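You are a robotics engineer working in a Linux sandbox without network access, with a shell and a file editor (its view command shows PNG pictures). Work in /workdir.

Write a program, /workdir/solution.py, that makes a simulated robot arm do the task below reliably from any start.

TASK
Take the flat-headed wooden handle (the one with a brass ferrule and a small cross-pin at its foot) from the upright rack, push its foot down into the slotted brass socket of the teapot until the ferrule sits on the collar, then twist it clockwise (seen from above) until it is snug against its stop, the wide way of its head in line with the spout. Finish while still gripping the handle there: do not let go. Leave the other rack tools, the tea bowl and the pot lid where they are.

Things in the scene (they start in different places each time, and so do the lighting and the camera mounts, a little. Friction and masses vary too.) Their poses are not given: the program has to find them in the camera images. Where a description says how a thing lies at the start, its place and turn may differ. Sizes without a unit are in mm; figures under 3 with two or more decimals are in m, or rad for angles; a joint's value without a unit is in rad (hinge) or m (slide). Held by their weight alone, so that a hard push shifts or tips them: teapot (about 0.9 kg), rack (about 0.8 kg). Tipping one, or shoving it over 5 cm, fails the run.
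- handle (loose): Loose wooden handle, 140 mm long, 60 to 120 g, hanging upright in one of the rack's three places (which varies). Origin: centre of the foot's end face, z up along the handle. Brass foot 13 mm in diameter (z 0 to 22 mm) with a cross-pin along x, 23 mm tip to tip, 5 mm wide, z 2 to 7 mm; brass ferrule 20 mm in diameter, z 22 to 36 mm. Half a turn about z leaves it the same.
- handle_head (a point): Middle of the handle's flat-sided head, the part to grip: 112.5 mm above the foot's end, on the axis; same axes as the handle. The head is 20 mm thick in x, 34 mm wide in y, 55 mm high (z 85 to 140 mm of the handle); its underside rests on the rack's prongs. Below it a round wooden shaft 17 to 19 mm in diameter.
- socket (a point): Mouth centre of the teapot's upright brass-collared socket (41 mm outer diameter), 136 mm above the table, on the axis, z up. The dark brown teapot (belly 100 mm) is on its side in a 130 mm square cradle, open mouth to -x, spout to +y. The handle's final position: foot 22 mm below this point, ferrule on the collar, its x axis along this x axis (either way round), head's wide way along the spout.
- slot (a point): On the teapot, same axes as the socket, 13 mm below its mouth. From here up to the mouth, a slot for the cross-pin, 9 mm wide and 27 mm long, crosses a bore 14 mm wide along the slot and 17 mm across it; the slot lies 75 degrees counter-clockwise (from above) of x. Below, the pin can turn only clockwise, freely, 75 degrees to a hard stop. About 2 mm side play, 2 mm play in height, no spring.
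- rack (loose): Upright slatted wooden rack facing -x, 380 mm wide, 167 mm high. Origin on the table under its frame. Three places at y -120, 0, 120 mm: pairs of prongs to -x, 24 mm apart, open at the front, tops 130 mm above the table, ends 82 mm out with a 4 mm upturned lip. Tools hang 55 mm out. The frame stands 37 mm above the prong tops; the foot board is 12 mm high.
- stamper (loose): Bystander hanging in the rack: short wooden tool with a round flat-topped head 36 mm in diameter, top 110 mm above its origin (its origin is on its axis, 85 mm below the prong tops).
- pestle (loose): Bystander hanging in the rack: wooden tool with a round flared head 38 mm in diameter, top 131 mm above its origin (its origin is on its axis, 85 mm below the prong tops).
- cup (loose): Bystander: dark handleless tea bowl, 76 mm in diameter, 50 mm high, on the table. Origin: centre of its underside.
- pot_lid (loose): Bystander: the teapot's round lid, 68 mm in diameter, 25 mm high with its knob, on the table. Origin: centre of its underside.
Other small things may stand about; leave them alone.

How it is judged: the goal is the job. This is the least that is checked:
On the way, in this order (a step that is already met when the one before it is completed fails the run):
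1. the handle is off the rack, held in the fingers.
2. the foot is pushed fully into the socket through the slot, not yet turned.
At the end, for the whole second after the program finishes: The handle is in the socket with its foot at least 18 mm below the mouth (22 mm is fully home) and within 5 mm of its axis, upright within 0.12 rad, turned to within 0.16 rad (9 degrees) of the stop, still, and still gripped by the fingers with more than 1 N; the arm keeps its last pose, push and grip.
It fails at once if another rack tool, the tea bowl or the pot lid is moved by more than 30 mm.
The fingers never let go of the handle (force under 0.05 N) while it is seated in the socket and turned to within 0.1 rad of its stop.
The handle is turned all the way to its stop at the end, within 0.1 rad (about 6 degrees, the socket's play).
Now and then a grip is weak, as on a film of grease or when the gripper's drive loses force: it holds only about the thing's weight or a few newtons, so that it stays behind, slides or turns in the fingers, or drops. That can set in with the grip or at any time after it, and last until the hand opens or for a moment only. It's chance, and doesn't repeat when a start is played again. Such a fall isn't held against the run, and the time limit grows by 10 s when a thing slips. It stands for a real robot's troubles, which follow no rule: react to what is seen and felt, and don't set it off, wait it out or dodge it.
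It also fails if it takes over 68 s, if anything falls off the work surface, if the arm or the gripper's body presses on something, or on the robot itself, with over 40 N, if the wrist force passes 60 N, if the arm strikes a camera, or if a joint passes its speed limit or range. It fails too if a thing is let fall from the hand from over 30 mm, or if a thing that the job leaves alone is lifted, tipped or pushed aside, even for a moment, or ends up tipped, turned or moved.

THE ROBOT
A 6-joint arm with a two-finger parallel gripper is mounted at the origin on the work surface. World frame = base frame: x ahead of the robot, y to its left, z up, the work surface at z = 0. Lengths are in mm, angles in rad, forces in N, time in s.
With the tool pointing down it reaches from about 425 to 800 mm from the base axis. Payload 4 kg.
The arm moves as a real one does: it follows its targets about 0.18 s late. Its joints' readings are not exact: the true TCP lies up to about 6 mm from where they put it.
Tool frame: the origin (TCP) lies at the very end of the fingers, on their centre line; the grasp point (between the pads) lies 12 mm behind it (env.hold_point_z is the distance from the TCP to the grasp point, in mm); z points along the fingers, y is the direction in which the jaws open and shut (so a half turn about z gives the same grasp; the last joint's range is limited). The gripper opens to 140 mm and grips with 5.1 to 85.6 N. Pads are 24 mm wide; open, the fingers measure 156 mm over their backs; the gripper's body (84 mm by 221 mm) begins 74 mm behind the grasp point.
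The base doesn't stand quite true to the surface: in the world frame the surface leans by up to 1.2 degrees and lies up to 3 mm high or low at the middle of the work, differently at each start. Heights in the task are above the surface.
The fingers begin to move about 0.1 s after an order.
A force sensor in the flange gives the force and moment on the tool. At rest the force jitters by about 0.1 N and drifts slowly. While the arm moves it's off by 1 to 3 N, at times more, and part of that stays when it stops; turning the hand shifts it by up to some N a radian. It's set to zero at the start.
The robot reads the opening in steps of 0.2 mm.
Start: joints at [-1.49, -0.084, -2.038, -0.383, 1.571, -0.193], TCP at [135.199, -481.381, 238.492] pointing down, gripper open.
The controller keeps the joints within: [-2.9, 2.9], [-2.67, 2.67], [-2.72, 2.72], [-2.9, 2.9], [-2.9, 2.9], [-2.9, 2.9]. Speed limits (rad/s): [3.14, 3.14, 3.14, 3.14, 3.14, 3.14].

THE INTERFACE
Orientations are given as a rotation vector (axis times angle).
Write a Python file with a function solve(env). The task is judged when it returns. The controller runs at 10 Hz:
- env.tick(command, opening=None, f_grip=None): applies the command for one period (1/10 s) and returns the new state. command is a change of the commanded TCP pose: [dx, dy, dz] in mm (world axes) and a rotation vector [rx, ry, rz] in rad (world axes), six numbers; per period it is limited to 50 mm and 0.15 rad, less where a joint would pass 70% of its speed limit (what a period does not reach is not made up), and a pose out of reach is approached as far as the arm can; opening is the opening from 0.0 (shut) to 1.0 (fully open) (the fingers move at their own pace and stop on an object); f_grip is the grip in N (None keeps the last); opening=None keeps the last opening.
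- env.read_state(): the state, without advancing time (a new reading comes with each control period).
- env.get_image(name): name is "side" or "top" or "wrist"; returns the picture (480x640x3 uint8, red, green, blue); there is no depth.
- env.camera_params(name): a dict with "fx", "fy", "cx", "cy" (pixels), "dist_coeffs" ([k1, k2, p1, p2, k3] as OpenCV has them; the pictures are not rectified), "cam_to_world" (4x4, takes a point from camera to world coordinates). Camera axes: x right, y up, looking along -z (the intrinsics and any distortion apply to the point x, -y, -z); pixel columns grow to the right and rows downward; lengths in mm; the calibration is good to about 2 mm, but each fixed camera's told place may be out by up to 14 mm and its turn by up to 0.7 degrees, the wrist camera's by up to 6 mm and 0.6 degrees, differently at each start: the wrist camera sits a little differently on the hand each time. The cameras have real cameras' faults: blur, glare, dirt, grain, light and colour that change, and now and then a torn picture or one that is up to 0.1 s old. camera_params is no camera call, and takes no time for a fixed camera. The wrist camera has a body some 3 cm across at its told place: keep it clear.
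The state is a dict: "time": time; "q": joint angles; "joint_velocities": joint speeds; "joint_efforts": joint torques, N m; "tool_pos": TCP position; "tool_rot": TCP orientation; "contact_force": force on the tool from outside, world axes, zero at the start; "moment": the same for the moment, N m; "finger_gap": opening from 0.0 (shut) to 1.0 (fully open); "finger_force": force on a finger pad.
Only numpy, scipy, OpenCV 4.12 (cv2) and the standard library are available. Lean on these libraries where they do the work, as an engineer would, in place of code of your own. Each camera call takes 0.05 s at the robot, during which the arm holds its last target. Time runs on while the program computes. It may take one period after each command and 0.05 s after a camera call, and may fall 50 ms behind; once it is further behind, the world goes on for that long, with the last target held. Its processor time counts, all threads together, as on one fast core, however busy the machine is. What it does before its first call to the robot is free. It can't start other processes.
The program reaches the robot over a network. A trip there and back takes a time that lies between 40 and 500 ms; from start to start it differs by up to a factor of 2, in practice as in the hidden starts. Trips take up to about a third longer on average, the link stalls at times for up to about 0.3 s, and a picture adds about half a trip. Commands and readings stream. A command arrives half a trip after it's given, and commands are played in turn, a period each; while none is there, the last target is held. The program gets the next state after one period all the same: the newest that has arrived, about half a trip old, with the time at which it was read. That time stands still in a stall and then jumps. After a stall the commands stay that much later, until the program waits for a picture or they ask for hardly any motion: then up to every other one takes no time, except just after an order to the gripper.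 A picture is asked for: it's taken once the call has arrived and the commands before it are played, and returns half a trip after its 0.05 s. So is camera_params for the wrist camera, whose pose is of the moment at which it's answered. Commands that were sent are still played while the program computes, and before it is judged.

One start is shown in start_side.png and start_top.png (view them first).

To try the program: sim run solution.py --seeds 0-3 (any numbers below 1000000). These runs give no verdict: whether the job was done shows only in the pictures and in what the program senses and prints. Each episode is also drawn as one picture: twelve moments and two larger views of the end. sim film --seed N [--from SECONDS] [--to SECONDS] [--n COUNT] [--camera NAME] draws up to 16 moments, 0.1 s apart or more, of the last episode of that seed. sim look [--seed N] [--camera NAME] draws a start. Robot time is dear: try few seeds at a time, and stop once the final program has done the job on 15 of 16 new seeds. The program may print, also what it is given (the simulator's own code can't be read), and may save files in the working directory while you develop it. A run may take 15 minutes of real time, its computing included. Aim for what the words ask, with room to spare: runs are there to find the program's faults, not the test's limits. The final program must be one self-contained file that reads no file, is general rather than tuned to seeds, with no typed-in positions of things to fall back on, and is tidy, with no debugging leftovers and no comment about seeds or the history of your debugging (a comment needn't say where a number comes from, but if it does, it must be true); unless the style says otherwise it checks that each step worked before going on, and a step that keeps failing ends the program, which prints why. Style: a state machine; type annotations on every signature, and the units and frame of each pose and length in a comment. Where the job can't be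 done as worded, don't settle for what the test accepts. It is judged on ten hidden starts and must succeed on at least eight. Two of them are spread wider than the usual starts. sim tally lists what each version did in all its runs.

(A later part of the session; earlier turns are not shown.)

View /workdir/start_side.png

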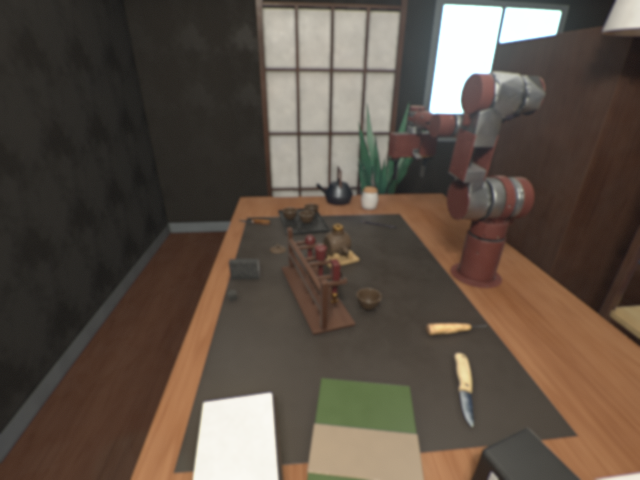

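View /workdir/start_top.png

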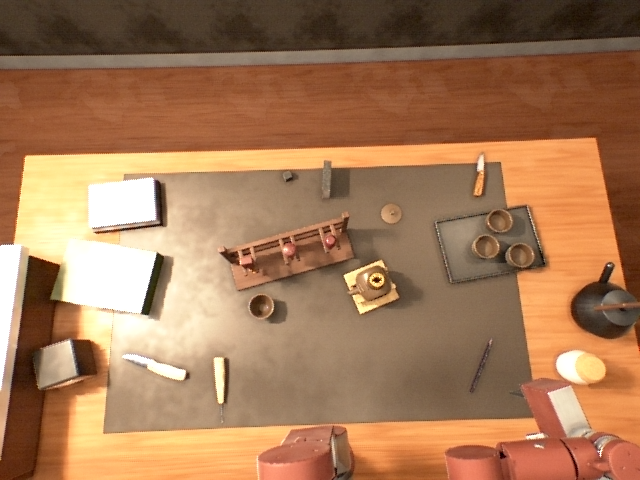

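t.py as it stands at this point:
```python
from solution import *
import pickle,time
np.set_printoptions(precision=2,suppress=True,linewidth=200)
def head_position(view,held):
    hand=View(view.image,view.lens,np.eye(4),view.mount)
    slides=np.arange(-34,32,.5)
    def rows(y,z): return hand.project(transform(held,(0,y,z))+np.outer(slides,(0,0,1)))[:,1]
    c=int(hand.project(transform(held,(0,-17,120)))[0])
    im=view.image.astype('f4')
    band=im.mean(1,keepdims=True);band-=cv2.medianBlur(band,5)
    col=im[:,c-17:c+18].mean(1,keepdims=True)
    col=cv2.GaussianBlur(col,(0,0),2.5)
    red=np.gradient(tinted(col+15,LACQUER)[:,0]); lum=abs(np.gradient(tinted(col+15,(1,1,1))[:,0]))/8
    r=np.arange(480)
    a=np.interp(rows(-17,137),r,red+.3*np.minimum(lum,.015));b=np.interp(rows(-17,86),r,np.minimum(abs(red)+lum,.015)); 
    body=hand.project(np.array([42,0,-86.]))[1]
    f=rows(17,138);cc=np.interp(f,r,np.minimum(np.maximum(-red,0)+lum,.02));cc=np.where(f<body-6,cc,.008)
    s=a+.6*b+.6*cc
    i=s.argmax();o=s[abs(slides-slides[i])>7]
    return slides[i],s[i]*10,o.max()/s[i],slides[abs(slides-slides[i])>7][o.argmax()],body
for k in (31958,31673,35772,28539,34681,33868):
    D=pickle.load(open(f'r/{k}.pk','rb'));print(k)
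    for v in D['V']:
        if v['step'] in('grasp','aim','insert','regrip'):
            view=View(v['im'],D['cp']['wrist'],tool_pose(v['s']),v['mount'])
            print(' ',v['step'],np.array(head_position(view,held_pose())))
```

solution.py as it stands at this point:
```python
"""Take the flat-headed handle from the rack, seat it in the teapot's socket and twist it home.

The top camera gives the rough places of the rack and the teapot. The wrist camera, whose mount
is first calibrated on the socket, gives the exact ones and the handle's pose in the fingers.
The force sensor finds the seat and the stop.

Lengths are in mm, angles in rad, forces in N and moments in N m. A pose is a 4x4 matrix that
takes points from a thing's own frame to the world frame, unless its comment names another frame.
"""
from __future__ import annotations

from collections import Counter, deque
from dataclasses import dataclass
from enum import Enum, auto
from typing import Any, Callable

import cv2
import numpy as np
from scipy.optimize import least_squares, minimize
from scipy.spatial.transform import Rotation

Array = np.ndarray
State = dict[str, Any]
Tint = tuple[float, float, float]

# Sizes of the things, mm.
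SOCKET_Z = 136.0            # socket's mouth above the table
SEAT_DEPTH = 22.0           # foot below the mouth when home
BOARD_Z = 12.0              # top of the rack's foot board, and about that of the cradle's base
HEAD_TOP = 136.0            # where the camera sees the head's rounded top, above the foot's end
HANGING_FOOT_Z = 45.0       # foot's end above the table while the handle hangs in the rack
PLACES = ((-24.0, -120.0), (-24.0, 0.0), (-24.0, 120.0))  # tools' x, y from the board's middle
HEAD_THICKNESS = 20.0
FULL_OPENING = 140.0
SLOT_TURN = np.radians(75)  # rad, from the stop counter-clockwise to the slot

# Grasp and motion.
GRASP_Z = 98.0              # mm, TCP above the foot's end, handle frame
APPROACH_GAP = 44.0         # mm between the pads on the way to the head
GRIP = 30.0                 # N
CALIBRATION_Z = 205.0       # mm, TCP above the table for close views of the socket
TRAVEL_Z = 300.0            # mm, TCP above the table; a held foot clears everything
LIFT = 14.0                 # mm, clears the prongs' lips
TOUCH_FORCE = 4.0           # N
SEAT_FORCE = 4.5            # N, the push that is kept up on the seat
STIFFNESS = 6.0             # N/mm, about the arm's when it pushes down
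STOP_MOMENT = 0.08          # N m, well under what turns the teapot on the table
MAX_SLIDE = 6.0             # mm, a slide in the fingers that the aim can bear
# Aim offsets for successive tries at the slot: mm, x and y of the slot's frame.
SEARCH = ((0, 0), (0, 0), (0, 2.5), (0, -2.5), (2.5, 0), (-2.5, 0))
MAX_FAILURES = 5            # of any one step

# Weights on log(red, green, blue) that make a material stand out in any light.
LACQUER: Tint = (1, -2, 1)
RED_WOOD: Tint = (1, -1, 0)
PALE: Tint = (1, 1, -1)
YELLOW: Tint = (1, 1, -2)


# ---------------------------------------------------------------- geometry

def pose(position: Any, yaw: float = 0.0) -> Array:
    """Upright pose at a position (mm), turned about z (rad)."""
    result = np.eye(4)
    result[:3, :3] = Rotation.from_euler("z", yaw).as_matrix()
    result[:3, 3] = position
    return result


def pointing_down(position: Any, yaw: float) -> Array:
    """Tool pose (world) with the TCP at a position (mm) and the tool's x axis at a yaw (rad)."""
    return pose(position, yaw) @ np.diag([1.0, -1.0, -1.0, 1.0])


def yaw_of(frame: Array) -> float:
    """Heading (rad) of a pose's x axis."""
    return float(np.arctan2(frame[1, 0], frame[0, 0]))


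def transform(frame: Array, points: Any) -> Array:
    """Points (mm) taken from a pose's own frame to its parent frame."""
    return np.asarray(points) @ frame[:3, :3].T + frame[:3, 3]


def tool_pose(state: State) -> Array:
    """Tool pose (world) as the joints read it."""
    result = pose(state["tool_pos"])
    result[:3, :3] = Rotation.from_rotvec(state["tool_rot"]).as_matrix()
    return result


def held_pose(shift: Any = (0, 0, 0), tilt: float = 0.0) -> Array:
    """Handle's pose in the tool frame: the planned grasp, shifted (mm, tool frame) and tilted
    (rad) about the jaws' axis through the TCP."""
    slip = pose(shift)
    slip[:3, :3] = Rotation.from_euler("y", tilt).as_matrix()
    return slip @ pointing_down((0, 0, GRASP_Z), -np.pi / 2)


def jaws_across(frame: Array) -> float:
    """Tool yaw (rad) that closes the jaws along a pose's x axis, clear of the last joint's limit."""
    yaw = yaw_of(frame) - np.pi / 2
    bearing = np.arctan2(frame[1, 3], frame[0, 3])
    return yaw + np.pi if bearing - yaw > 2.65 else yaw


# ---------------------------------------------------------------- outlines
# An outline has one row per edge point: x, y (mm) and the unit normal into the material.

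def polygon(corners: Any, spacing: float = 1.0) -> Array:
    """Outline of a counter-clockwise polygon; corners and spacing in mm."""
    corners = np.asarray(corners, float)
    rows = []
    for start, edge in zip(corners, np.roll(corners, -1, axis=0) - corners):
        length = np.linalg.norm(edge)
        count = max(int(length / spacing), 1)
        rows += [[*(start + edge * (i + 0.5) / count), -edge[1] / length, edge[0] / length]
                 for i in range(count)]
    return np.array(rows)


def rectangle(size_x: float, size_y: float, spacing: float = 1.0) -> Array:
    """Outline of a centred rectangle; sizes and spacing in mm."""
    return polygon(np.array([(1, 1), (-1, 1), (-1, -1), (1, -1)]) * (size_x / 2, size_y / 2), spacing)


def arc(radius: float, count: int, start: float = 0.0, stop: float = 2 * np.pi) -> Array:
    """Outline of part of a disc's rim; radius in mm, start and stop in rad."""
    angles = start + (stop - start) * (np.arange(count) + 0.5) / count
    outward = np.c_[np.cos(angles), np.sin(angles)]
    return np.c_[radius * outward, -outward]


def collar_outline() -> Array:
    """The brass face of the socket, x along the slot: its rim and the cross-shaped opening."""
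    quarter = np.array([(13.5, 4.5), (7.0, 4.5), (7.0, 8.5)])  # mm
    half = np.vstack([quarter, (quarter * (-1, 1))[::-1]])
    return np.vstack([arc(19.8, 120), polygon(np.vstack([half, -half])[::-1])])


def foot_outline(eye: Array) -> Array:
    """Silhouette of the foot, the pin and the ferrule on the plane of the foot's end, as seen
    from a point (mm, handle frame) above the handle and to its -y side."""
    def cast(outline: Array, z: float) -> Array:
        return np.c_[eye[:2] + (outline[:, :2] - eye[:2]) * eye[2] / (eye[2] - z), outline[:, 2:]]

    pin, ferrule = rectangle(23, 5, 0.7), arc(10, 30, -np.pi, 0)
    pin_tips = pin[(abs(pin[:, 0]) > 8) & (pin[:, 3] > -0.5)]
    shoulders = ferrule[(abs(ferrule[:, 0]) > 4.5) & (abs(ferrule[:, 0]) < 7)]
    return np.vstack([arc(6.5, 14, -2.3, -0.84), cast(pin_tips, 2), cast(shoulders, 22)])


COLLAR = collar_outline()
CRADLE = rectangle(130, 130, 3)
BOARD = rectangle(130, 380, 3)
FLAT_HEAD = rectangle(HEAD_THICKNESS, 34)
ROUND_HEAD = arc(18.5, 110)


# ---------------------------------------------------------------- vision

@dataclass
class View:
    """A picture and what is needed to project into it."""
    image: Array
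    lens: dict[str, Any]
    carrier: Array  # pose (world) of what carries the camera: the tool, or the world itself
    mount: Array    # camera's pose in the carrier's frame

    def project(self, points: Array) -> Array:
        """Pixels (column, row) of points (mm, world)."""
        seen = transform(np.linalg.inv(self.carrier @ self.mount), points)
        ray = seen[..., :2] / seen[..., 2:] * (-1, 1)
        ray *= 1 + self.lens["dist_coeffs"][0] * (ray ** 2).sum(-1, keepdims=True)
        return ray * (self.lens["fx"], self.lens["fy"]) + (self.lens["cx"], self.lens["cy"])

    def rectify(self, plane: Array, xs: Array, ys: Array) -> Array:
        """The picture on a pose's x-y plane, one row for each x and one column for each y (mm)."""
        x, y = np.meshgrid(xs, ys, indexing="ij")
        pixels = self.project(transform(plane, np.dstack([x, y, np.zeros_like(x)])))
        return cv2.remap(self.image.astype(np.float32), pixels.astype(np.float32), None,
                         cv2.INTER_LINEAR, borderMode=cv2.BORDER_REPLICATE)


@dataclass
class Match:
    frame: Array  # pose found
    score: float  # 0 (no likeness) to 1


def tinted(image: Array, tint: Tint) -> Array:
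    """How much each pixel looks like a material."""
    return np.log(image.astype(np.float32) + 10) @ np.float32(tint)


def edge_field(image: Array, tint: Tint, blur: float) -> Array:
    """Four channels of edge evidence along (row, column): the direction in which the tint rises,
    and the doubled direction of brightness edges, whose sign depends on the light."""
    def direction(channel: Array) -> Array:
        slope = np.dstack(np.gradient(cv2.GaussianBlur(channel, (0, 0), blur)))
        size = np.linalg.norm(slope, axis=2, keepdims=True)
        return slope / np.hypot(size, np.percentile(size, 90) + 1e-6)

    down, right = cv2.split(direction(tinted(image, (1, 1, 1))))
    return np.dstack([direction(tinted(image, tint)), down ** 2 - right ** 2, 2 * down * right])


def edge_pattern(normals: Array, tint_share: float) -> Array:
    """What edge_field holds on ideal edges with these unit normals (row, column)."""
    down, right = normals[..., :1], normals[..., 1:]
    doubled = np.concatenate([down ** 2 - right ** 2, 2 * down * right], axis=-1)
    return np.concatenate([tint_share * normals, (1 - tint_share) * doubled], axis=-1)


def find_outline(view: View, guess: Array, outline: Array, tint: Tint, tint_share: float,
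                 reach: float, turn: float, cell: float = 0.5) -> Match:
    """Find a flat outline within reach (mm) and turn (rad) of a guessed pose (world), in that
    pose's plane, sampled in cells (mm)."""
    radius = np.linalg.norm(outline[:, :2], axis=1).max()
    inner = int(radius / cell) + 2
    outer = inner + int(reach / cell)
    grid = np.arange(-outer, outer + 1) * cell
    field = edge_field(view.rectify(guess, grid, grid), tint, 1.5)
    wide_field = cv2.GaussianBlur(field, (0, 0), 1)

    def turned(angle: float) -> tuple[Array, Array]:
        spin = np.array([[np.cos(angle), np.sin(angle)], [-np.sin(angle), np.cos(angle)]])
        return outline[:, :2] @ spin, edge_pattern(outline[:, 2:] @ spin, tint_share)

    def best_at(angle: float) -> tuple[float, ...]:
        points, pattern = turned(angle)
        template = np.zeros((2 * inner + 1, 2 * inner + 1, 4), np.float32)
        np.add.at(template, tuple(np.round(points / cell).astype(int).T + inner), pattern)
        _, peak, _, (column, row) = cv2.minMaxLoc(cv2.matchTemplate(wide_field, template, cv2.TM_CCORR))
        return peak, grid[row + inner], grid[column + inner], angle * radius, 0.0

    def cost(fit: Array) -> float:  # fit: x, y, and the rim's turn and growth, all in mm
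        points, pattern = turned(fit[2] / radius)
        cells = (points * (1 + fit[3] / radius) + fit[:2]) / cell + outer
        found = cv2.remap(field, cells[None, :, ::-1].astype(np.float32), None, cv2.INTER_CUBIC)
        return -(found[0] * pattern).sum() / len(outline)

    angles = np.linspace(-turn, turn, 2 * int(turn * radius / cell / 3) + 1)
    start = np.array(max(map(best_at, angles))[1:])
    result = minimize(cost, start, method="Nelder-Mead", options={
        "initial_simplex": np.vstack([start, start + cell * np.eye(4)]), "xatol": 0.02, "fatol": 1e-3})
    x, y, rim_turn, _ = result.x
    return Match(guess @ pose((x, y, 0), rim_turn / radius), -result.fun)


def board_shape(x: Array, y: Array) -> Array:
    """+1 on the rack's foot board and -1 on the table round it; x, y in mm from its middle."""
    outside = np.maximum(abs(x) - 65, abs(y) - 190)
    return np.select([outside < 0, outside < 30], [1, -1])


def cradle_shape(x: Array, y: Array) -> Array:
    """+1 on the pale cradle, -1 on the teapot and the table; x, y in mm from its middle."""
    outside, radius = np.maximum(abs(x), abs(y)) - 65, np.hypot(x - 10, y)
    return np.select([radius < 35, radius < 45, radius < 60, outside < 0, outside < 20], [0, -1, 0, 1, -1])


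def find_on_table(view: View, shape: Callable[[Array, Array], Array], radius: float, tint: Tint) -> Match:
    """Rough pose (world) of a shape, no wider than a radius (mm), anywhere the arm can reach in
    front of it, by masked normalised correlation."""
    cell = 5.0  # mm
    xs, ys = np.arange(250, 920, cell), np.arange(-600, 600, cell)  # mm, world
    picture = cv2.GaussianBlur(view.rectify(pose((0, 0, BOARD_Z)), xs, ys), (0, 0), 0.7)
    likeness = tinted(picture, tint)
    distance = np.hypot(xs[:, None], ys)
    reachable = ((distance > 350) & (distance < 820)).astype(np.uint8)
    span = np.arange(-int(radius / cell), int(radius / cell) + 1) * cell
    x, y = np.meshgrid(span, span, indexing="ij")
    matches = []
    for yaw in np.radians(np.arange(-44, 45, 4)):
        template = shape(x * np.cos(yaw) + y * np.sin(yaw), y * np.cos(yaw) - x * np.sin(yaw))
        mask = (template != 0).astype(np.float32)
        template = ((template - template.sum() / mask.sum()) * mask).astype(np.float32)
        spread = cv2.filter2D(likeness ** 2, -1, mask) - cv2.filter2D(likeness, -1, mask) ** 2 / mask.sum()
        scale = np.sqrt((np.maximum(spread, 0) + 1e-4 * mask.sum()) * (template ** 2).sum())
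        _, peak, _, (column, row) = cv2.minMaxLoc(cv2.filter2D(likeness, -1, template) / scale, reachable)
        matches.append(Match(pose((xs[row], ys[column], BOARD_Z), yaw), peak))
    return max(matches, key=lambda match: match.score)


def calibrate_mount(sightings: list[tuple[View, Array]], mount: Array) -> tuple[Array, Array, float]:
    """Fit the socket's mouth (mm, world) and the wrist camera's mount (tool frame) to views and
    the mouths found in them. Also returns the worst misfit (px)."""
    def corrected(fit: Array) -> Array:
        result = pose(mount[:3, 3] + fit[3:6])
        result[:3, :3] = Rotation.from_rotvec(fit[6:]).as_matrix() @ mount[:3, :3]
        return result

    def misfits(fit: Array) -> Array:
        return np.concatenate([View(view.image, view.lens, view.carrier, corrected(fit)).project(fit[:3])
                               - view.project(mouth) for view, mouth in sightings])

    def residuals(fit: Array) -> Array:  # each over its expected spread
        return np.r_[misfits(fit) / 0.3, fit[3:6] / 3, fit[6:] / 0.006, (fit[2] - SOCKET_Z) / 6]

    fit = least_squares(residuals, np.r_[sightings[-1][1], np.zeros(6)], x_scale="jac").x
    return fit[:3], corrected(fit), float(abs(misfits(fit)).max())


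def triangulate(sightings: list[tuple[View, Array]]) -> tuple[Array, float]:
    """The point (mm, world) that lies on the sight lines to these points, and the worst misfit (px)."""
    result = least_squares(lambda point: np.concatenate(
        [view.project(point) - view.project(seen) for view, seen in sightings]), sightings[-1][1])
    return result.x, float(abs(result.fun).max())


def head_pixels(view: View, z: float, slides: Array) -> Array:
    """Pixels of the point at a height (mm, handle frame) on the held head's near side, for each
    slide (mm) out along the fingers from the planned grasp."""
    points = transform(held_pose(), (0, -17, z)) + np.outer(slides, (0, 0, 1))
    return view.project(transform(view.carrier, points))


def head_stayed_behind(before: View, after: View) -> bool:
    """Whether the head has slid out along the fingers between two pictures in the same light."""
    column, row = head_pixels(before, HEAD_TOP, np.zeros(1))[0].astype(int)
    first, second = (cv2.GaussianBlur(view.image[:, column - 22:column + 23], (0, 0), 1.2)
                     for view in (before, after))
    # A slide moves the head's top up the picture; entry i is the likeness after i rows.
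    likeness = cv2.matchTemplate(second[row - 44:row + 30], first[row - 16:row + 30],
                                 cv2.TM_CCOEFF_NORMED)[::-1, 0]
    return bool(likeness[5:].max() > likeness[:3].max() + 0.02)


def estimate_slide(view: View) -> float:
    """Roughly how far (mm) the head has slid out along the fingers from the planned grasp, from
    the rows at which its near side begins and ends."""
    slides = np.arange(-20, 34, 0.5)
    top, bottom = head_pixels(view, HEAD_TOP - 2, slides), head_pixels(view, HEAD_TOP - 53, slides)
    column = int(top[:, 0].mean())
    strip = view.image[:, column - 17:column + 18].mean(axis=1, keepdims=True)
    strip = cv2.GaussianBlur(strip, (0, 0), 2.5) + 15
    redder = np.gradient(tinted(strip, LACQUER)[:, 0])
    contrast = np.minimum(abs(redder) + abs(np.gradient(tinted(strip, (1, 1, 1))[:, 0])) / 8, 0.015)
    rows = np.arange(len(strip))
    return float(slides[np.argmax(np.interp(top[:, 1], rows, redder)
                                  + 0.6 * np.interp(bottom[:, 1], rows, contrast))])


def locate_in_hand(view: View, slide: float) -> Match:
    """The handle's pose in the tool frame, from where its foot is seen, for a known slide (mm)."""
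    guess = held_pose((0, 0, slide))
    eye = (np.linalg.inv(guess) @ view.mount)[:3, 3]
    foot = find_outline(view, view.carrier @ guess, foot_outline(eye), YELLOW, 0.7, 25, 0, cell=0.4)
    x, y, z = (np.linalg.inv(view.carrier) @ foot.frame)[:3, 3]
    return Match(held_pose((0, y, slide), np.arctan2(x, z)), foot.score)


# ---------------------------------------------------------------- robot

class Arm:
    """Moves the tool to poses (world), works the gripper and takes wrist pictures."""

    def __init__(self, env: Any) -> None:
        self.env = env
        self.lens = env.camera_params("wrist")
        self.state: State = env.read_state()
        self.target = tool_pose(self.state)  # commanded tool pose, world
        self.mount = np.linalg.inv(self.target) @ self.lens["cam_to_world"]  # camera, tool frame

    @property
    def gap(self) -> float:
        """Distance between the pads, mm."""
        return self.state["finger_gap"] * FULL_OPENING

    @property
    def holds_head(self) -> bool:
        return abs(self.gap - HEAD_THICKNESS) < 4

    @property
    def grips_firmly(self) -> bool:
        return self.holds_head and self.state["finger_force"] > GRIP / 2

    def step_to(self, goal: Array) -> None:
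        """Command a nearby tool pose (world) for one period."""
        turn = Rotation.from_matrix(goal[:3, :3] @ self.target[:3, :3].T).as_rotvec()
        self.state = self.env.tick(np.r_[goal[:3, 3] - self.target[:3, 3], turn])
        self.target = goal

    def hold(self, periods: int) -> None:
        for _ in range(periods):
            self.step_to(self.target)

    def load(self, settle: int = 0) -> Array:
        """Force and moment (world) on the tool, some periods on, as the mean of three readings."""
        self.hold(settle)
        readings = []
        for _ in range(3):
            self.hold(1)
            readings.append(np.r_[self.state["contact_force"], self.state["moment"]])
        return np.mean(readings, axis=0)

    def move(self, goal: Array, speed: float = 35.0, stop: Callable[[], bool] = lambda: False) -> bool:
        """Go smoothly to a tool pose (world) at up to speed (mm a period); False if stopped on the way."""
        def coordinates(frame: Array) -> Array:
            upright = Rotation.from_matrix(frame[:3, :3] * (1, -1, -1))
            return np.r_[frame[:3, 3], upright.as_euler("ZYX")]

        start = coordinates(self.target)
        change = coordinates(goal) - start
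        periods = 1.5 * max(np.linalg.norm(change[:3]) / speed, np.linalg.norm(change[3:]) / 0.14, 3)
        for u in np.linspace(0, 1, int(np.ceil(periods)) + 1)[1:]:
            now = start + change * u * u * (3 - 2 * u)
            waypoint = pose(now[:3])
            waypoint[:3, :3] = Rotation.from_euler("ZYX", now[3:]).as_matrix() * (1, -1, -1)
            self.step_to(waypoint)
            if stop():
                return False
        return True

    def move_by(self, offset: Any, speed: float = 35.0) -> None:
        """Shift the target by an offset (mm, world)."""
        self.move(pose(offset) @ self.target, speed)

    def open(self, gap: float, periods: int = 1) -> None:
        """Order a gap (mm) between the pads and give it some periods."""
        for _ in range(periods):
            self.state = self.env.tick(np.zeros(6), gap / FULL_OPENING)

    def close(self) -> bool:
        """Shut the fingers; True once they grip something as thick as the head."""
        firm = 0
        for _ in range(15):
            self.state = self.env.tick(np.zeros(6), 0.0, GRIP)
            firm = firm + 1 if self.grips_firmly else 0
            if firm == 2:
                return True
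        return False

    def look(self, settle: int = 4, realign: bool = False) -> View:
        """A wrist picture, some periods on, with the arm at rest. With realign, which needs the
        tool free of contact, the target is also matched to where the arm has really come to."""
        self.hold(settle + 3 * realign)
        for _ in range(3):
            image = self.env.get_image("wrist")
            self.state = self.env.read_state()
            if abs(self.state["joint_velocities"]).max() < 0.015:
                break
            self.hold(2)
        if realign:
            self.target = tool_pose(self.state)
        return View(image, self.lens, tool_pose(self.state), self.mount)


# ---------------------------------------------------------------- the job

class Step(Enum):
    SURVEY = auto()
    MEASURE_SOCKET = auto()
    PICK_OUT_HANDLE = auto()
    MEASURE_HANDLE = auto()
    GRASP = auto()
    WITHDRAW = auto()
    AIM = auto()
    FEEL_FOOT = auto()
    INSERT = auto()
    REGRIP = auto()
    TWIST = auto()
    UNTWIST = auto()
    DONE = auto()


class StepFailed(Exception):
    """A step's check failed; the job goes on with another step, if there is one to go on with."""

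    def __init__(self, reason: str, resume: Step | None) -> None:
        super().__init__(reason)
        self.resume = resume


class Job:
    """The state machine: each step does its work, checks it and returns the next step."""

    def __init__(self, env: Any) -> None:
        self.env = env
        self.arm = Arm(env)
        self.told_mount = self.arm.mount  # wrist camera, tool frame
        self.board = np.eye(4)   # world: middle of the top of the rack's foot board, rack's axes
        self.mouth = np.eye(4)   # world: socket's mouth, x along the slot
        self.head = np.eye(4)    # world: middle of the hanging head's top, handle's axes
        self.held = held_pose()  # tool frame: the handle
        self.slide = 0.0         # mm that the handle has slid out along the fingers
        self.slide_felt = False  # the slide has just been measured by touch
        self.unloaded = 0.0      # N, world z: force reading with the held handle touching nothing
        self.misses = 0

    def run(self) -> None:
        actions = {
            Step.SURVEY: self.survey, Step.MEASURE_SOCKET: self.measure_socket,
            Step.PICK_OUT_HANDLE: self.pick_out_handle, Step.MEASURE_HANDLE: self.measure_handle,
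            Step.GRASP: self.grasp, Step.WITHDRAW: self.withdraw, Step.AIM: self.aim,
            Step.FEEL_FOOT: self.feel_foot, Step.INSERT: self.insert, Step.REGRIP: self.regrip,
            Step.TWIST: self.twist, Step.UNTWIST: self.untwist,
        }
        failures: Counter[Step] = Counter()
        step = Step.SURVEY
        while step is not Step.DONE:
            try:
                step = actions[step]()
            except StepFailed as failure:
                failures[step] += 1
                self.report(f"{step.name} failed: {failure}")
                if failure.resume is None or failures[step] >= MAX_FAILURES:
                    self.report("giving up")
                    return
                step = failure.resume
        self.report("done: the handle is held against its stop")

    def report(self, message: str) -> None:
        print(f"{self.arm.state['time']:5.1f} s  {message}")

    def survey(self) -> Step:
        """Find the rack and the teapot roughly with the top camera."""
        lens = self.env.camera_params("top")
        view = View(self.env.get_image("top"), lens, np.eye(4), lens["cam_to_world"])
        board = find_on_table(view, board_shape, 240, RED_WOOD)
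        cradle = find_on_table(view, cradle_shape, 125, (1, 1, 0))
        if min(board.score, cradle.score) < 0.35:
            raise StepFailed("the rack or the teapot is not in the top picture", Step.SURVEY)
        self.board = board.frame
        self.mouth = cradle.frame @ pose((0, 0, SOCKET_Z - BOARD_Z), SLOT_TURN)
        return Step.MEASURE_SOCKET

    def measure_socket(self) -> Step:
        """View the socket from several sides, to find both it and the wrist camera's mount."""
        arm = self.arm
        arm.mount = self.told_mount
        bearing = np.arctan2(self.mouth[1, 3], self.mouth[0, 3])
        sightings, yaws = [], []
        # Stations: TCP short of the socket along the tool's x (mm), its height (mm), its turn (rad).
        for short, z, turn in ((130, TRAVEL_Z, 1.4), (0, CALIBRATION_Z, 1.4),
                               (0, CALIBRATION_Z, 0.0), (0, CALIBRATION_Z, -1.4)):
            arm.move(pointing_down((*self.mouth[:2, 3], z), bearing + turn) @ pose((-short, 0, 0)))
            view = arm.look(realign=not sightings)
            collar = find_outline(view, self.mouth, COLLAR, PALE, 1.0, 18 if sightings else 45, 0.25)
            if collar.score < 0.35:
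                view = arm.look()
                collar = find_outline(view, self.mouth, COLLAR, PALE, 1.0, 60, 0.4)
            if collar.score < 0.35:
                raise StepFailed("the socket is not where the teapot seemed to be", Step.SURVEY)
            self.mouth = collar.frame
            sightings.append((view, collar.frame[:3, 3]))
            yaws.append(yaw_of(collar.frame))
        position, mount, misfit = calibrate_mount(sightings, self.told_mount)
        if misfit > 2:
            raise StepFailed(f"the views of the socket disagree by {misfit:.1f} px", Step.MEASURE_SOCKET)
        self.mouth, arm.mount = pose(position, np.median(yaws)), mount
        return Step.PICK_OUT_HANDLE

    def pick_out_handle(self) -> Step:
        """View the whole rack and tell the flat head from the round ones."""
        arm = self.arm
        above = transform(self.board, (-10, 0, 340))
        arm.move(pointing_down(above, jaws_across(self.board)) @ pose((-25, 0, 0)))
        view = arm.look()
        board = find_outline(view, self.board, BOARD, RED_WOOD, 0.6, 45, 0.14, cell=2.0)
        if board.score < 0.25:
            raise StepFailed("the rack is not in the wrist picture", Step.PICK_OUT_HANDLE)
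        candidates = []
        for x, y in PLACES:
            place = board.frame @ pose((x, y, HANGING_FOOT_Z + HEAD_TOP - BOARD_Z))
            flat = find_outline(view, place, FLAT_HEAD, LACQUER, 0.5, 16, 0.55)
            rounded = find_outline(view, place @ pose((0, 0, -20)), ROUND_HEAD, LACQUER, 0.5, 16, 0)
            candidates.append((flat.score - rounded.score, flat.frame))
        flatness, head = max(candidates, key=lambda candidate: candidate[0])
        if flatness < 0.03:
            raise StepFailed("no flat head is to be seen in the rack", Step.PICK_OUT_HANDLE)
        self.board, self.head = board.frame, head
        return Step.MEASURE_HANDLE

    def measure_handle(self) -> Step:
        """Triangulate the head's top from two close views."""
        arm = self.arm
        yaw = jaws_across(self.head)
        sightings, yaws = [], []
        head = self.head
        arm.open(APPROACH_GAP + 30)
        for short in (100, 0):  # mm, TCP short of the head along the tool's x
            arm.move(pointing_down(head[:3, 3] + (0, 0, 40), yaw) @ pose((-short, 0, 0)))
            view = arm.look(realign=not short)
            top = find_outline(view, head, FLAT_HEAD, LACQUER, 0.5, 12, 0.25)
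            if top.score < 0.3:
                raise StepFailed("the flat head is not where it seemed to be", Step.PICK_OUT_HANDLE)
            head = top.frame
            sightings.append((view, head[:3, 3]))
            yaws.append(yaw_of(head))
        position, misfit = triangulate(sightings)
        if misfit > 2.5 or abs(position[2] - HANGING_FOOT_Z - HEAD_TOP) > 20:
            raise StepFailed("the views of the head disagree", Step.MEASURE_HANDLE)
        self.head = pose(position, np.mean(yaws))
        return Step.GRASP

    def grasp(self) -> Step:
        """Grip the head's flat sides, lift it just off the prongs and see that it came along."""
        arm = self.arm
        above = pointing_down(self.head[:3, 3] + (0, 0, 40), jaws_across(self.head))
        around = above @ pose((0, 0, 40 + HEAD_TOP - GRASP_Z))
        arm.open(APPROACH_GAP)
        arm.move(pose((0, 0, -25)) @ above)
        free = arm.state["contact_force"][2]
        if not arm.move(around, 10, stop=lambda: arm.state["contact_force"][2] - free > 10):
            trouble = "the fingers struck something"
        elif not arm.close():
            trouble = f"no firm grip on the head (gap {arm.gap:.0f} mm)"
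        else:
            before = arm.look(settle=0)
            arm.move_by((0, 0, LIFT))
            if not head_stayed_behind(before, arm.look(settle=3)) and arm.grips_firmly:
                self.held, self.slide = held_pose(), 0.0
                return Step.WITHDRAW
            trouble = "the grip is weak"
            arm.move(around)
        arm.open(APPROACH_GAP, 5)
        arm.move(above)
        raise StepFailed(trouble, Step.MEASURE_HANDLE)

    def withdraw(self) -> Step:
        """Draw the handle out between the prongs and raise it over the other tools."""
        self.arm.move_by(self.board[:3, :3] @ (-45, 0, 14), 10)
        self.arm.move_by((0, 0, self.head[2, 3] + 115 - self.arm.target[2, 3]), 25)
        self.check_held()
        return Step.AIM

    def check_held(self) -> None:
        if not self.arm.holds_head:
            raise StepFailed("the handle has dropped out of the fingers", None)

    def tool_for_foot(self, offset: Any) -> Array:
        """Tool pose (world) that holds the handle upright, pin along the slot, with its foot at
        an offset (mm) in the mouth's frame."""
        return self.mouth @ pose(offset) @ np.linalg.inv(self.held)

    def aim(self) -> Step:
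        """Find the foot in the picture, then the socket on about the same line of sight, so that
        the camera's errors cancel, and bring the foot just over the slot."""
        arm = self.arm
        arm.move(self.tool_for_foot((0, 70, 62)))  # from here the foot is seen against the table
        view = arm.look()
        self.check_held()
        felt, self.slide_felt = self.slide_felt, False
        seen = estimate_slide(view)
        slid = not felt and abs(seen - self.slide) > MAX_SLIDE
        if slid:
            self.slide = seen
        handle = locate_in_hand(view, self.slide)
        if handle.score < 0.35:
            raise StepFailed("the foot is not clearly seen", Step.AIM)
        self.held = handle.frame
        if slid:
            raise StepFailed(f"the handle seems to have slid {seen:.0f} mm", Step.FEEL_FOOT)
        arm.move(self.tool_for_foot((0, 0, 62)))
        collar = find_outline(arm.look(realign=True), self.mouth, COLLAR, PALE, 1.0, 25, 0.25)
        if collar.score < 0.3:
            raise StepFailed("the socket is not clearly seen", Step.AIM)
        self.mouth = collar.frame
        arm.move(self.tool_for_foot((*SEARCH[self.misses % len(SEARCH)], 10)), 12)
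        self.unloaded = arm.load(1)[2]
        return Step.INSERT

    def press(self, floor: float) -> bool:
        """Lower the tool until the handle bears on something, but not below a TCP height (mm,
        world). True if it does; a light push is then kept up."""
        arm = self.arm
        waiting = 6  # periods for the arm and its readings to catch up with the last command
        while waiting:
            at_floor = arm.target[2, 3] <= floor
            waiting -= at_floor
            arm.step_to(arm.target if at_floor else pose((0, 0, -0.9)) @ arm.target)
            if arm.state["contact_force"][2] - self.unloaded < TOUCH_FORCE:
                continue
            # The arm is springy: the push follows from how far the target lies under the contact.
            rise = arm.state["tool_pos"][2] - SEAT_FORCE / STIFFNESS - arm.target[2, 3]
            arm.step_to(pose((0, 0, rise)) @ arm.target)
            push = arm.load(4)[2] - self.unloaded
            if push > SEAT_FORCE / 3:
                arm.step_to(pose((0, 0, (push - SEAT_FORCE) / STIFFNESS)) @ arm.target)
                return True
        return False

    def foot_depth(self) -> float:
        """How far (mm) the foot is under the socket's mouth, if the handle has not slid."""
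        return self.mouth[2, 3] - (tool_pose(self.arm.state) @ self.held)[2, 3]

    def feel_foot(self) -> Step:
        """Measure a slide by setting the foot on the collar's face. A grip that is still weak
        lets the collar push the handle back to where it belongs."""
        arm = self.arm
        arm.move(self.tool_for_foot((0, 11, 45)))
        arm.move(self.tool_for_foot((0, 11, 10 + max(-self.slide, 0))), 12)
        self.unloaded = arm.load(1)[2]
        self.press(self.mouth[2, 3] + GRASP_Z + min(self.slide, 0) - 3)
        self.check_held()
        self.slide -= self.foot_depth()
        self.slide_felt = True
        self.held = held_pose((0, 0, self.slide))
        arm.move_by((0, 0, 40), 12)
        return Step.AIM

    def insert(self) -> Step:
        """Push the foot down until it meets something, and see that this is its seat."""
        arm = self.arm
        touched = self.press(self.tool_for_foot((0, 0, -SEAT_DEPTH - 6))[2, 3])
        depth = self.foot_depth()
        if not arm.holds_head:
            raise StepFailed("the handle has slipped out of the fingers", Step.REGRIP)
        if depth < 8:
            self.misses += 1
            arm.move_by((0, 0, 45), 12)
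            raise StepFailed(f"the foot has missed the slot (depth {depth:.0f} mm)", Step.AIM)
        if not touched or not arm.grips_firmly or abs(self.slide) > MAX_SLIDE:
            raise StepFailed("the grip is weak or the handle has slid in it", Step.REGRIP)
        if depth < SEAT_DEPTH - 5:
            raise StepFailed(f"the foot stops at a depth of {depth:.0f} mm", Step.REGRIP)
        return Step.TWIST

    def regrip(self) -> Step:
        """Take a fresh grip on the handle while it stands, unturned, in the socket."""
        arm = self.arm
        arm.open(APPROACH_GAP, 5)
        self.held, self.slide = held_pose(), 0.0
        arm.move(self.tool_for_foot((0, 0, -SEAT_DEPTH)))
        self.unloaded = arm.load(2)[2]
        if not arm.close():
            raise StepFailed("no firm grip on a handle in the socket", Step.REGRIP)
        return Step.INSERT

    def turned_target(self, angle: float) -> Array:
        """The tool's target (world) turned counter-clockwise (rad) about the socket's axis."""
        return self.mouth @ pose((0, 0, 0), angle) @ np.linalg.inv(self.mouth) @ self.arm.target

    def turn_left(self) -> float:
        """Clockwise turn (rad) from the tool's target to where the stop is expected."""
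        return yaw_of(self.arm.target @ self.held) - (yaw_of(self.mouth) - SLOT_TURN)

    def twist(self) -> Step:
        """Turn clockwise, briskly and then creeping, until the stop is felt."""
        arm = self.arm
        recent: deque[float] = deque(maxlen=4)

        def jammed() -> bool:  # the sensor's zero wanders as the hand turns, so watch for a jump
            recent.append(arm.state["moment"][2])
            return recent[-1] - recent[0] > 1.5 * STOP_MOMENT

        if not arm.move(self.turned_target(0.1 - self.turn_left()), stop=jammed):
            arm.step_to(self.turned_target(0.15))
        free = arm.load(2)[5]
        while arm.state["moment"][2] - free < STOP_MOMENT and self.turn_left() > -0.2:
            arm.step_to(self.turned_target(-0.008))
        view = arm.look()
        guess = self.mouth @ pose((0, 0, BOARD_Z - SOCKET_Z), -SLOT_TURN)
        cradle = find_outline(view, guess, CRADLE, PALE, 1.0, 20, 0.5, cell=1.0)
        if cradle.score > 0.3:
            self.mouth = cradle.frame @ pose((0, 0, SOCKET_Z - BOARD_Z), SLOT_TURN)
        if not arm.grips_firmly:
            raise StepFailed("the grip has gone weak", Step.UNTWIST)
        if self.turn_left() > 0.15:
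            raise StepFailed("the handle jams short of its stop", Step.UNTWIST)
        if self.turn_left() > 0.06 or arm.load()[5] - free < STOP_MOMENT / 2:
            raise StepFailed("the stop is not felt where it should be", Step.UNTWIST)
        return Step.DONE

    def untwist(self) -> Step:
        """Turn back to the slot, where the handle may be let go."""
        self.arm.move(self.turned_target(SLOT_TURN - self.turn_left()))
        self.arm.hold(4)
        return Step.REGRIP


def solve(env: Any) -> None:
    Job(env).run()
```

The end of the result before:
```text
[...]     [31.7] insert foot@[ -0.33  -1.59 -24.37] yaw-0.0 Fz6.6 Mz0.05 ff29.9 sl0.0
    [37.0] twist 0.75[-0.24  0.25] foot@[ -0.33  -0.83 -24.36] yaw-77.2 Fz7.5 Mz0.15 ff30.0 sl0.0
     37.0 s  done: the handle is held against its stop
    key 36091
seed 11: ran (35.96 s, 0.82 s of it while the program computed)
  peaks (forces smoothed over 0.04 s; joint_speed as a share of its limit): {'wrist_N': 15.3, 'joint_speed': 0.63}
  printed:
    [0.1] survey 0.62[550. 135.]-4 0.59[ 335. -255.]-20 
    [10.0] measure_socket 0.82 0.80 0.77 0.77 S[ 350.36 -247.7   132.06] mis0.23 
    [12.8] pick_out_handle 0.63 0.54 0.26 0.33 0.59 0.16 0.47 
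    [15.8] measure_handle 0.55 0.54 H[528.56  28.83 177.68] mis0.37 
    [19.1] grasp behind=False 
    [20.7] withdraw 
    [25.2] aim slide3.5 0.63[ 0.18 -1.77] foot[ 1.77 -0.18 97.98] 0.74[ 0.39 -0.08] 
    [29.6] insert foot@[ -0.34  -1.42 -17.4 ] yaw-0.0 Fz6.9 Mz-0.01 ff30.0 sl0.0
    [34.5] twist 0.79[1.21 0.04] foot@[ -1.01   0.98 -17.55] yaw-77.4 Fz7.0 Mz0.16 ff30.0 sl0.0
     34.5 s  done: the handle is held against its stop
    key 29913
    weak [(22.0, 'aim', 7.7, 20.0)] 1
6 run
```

```bash
cd /workdir; python3 - <<'E'
s=open('solution.py').read()
def rep(a,b):
    global s
    assert s.count(a)==1,a
    s=s.replace(a,b)
rep("HEAD_TOP = 136.0 ","HEAD_TOP = 138.0 ")
rep("GRASP_Z = 98.0  ","GRASP_Z = 100.0 ")
rep("MAX_SLIDE = 6.0             # mm, a slide in the fingers that the aim can bear","MAX_SLIDE = 8.0             # mm, a longer slide in the fingers calls for a fresh grip")
rep('''        if slid:
            self.slide = seen
''','''        if not felt:
            self.slide = seen
''')
open('solution.py','w').write(s)
import pickle
D=pickle.load(open('r/35772.pk','rb'));print([round(l['finger_force'],1) for l in D['log'] if 18<l['time']<20.3])
D=pickle.load(open('r/29913.pk','rb'));print([round(l['finger_force'],1) for l in D['log'] if 21.5<l['time']<22.6])
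E
cat > fA.py <<'E'
# stay behind on first lift; then grasp 18 mm too high; first aim is 4 mm off
_n=[0]
_mb=Arm.move_by
def mb(s,o,speed=35.):
    if tuple(o)==(0,0,LIFT) and _n[0]==0:
        _n[0]=1;s.open(23,3);_mb(s,o,speed);s.hold(3);s.close()
    else:_mb(s,o,speed)
Arm.move_by=mb
_g=Job.grasp
def g(s):
    if _n[0]==1:s.head=pose((0,0,18))@s.head
    return _g(s)
Job.grasp=g
E
cat > fB.py <<'E'
# first aim is 4 mm off; weak during second insertion; weak during first twist
SEARCH=((0,4.5),)+SEARCH[1:]
_w=dict(i=0,t=0)
def FAULT(r,op,f):
    if _cur[0]=='insert' and _job[0].misses and not _w['i']:_w['i']=1;return op,5.1
    if _cur[0]=='twist' and not _w['t']:_w['t']=1;return op,5.1
    return op,f
E
cat > fC.py <<'E'
_k=[0]
def FAULT(r,op,f):
    if _cur[0]=='aim':
        _k[0]+=1
        if _k[0]==int(r.cp['top']['cam_to_world'][0][3]*100)%20+1:return .3,f
        if _k[0]==24:return 0.,f
    return op,f
E
for p in A:12 B:13 C:14-16; do cat solution.py harness.py f${p%:*}.py > dev.py; sim run dev.py --seeds ${p#*:}; done
```

```text
[0.0, 0.0, 0.0, 0.0, 8.4, 29.8, 9.7, 5.3, 5.3, 5.3, 5.3, 5.3, 5.3, 5.3, 5.3, 5.3, 5.3, 0.0, 0.0, 0.0, 0.0, 0.0, 0.0]
[30.0, 30.0, 30.0, 30.0, 7.7, 30.0, 30.0, 30.0, 30.0]
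seed 12: ran (55.2 s, 0.46 s of it while the program computed)
  peaks (forces smoothed over 0.04 s; joint_speed as a share of its limit): {'wrist_N': 40.32, 'joint_speed': 0.65}
  printed:
    [0.1] survey 0.74[510.  90.]0 0.63[ 420. -195.]-16 
    [10.2] measure_socket 0.88 0.83 0.80 0.79 S[ 420.02 -196.85  138.47] mis0.50 
    [12.5] pick_out_handle 0.58 0.34 0.63 0.66 0.33 0.16 0.32 
    [15.8] measure_handle 0.63 0.60 H[488.9   88.73 182.81] mis0.02 
    [21.9] grasp behind=True 
     21.9 s  GRASP failed: the grip is weak
    [24.8] measure_handle 0.64 0.55 H[494.12  88.79 181.5 ] mis0.07 
    [28.3] grasp behind=False 
    [29.8] withdraw 
    [31.9] aim slide17.5 0.78[ 1.42 -0.29] foot[  0.24  -1.42 117.5 ] 
     31.9 s  AIM failed: the handle seems to have slid 18 mm
    [36.3] feel_foot foot@[-1.16 13.73  1.78] yaw-0.0 Fz-2.4 Mz-0.03 ff29.9 sl16.2
    [40.4] aim slide17.5 0.77[ 1.39 -0.72] foot[  0.62  -1.39 116.21] 0.70[1.4  0.05] 
    [45.3] insert foot@[  0.01  -1.28 -21.77] yaw0.0 Fz5.9 Mz-0.03 ff30.0 sl16.2
     45.3 s  INSERT failed: the grip is weak or the handle has slid in it
    [47.4] regrip 
    [48.8] insert foot@[ -0.13  -1.43 -22.08] yaw0.0 Fz5.5 Mz-0.02 ff30.0 sl0.0
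    [53.7] twist 0.79[ 3.   -0.97] foot@[ -0.62   1.95 -22.06] yaw-77.8 Fz5.6 Mz0.22 ff30.0 sl0.0
     53.7 s  done: the handle is held against its stop
    key 30537
seed 12 drawn, picture: /workdir/pics/film_19_12.png
1 run
seed 13: ran (48.38 s, 0.59 s of it while the program computed)
  peaks (forces smoothed over 0.04 s; joint_speed as a share of its limit): {'wrist_N': 15.79, 'joint_speed': 0.53}
  printed:
    [0.1] survey 0.76[600. 215.]-32 0.74[ 520. -160.]-12 
    [9.6] measure_socket 0.82 0.78 0.76 0.72 S[ 510.66 -165.04  137.93] mis0.14 
    [12.3] pick_out_handle 0.56 0.30 0.59 0.31 0.66 0.57 0.25 
    [15.8] measure_handle 0.82 0.62 H[626.97 335.42 178.95] mis1.23 
    [19.1] grasp behind=False 
    [20.7] withdraw 
    [26.6] aim slide-3.5 0.72[-0.89 -0.88] foot[ 0.91  0.89 96.5 ] 0.68[ 0.84 -0.25] 
    [31.8] insert foot@[ -0.06   3.07 -24.66] yaw0.0 Fz7.0 Mz0.05 ff29.9 sl-3.5
    [36.5] twist 0.81[-2.09  0.45] foot@[  4.59  -1.34 -24.95] yaw-79.0 Fz-0.2 Mz0.06 ff4.6 sl-3.5
     36.5 s  TWIST failed: the grip has gone weak
    [38.5] untwist 
    [40.6] regrip 
    [42.1] insert foot@[ -0.03  -1.17 -22.19] yaw-0.0 Fz5.3 Mz0.04 ff30.0 sl0.0
    [46.9] twist 0.77[-0.04 -1.16] foot@[  0.85  -0.69 -22.2 ] yaw-77.3 Fz6.4 Mz0.13 ff30.0 sl0.0
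     46.9 s  done: the handle is held against its stop
    key 35518
    weak [(32.0, 'twist', 5.2, 20.0), (32.1, 'twist', 5.1, 20.0), (32.2, 'twist', 5.1, 20.0), (32.3, 'twist', 4.6, 20.0), (32.4, 'twist', 4.6, 20.0), (32.5, 'twist', 4.6, 20.0)] 43
seed 13 drawn, picture: /workdir/pics/film_20_13.png
1 run
seed 14: ran (32.9 s, 0.38 s of it while the program computed)
  peaks (forces smoothed over 0.04 s; joint_speed as a share of its limit): {'wrist_N': 5.09, 'joint_speed': 0.61}
  printed:
    [0.1] survey 0.78[635. 270.]8 0.70[525. -80.]16 
    [10.3] measure_socket 0.88 0.83 0.81 0.83 S[526.97 -88.94 136.54] mis0.18 
    [12.9] pick_out_handle 0.50 0.28 0.49 0.30 0.16 0.18 0.12 
    [16.1] measure_handle 0.66 0.52 H[611.15 257.63 180.3 ] mis0.64 
    [21.1] grasp behind=False 
     21.1 s  GRASP failed: the grip is weak
    [24.0] measure_handle 0.67 0.52 H[610.52 258.01 179.6 ] mis0.30 
    [27.4] grasp behind=False 
    [29.0] withdraw 
    [31.5] aim 
     31.5 s  AIM failed: the handle has dropped out of the fingers
     31.5 s  giving up
    key 32477
    weak [(31.0, 'aim', 0.0, 21.4), (31.1, 'aim', 0.0, 36.0), (31.2, 'aim', 0.0, 41.2)] 3
seed 15: ran (24.29 s, 0.38 s of it while the program computed)
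  peaks (forces smoothed over 0.04 s; joint_speed as a share of its limit): {'wrist_N': 4.91, 'joint_speed': 0.53}
  printed:
    [0.1] survey 0.88[560. 160.]-4 0.66[ 455. -175.]-20 
    [10.3] measure_socket 0.74 0.78 0.58 0.69 S[ 452.26 -180.43  131.84] mis0.12 
    [12.8] pick_out_handle 0.48 0.27 0.54 0.59 0.28 0.30 0.54 
    [15.9] measure_handle 0.60 0.53 H[533.37 157.31 184.2 ] mis0.26 
    [19.2] grasp behind=False 
    [20.8] withdraw 
    [22.9] aim 
     22.9 s  AIM failed: the handle has dropped out of the fingers
     22.9 s  giving up
    key 31363
    weak [(21.4, 'aim', 0.0, 23.3), (21.5, 'aim', 0.0, 39.1), (21.6, 'aim', 0.0, 41.7), (21.7, 'aim', 0.0, 41.9), (21.8, 'aim', 0.0, 41.9), (21.9, 'aim', 0.0, 41.9)] 13
seed 16: ran (23.69 s, 0.37 s of it while the program computed)
  peaks (forces smoothed over 0.04 s; joint_speed as a share of its limit): {'wrist_N': 3.89, 'joint_speed': 0.46}
  printed:
    [0.1] survey 0.80[520. 125.]16 0.56[ 535. -285.]-8 
    [9.7] measure_socket 0.55 0.73 0.81 0.80 S[ 543.83 -266.72  140.46] mis0.46 
    [12.2] pick_out_handle 0.67 0.32 0.63 0.59 0.27 0.33 0.51 
    [15.3] measure_handle 0.65 0.56 H[501.45 136.88 182.9 ] mis0.46 
    [18.5] grasp behind=False 
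    [20.1] withdraw 
    [22.3] aim 
     22.3 s  AIM failed: the handle has dropped out of the fingers
     22.3 s  giving up
    key 31521
    weak [(20.5, 'aim', 0.0, 28.8), (20.6, 'aim', 0.0, 40.3), (20.7, 'aim', 0.0, 41.7), (20.8, 'aim', 0.0, 41.9), (20.9, 'aim', 0.0, 41.9), (21.0, 'aim', 0.0, 41.9)] 17
seed 14 drawn, picture: /workdir/pics/film_23_14.png
seed 15 drawn, picture: /workdir/pics/film_23_15.png
seed 16 drawn, picture: /workdir/pics/film_23_16.png
3 run
```

```bash
cd /workdir; cat > t.py <<'E'
from solution import *
import pickle,time
np.set_printoptions(precision=2,suppress=True,linewidth=200)
D=pickle.load(open('r/30537.pk','rb'))
for s in D['log']:
    if s['contact_force'][2]>9 or 34.3<s['time']<36: print(round(s['time'],2),s['step'],s['tool_pos'],s['contact_force'],s['finger_force'])
D=pickle.load(open('r/32477.pk','rb'))
A=[v['im'][...,::-1] for v in D['V'] if v['step'] in('pick_out_handle','measure_handle')][:3]
print([round(l['finger_force'],1) for l in D['log'] if 17<l['time']<21])
B=[cv2.resize(cv2.imread(f'pics/film_23_{k}.png')[675:,600:],(640,480)) for k in (14,15,16)]
cv2.imwrite('m.png',np.vstack([np.hstack(A),np.hstack(B)]))
E
python3 t.py
```

View /workdir/m.png

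```text
20.89 grasp [491.25  88.64 158.54] [-4.33  0.54 11.03] 29.899830222129822
20.98 grasp [493.77  88.66 158.5 ] [-7.04  0.74 23.44] 29.901617467403412
21.11 grasp [496.97  88.68 158.38] [-10.65   0.7   36.74] 30.052490830421448
21.21 grasp [497.99  88.68 157.47] [ 2.79  0.72 10.34] 0.25836942717432976
34.34 feel_foot [ 409.82 -192.73  259.34] [-0.29 -0.85 -0.16] 29.941020011901855
34.46 feel_foot [ 409.82 -192.73  258.29] [-0.03 -1.21 -0.16] 29.94100034236908
34.55 feel_foot [ 409.82 -192.73  257.47] [ 0.18 -0.95 -0.63] 29.94097888469696
34.66 feel_foot [ 409.82 -192.74  256.49] [-0.12 -0.96 -0.15] 29.9410343170166
34.76 feel_foot [ 409.82 -192.73  255.59] [ 0.68 -1.2  -0.12] 29.94098424911499
34.86 feel_foot [ 409.83 -192.74  254.7 ] [-0.44 -0.66  1.42] 29.946683049201965
34.96 feel_foot [ 410.29 -193.08  254.69] [-0.3  -0.97  4.06] 29.94988113641739
35.05 feel_foot [ 410.66 -193.32  254.65] [-1.32  0.14  7.19] 29.958673417568207
35.16 feel_foot [ 411.13 -193.63  254.6 ] [-2.3   0.56 10.71] 29.969810843467712
35.24 feel_foot [ 411.39 -193.81  254.57] [-2.06  0.5  12.33] 29.97314840555191
35.36 feel_foot [ 411.12 -193.65  254.62] [-1.57 -0.41  8.93] 29.963412880897522
35.45 feel_foot [ 410.85 -193.47  254.66] [-0.28 -0.8   6.38] 29.954372942447662
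35.52 feel_foot [ 410.77 -193.41  254.67] [ 0.11 -1.    5.77] 29.951897263526917
35.65 feel_foot [ 410.73 -193.39  254.67] [ 0.39 -1.14  5.3 ] 29.950328171253204
35.75 feel_foot [ 410.72 -193.38  254.67] [ 0.58 -1.13  5.74] 29.950401484966278
35.84 feel_foot [ 410.72 -193.38  254.68] [ 0.78 -1.09  5.45] 29.95045244693756
35.93 feel_foot [ 410.72 -193.38  254.67] [ 0.56 -1.03  5.51] 29.950449764728546
44.59 insert [ 421.43 -197.83  232.86] [-3.96  1.43 12.23] 29.974363446235657
44.67 insert [ 421.87 -197.92  232.82] [-3.95  2.99 14.42] 29.99704599380493
44.8 insert [ 421.63 -197.77  232.85] [-2.12  1.24 10.84] 29.98668372631073
48.0 insert [ 421.65 -196.31  216.33] [-5.11  2.74 12.19] 29.97671753168106
48.09 insert [ 422.06 -196.66  216.3 ] [-5.63  3.09 14.57] 29.994157254695892
48.16 insert [ 422.4  -196.9   216.28] [-5.65  2.68 16.3 ] 29.998357594013214
48.28 insert [ 422.38 -196.89  216.29] [-4.3   1.81 14.4 ] 29.99868392944336
[0.0, 0.0, 0.0, 0.0, 0.0, 0.0, 0.0, 0.0, 0.0, 0.0, 29.9, 29.9, 7.2, 7.2, 7.2, 7.2, 7.2, 7.2, 7.2, 7.2, 7.2, 7.2, 7.2, 7.2, 7.2, 7.2, 7.2, 7.2, 7.2, 0.0, 0.0, 0.0, 0.0, 0.0]
```

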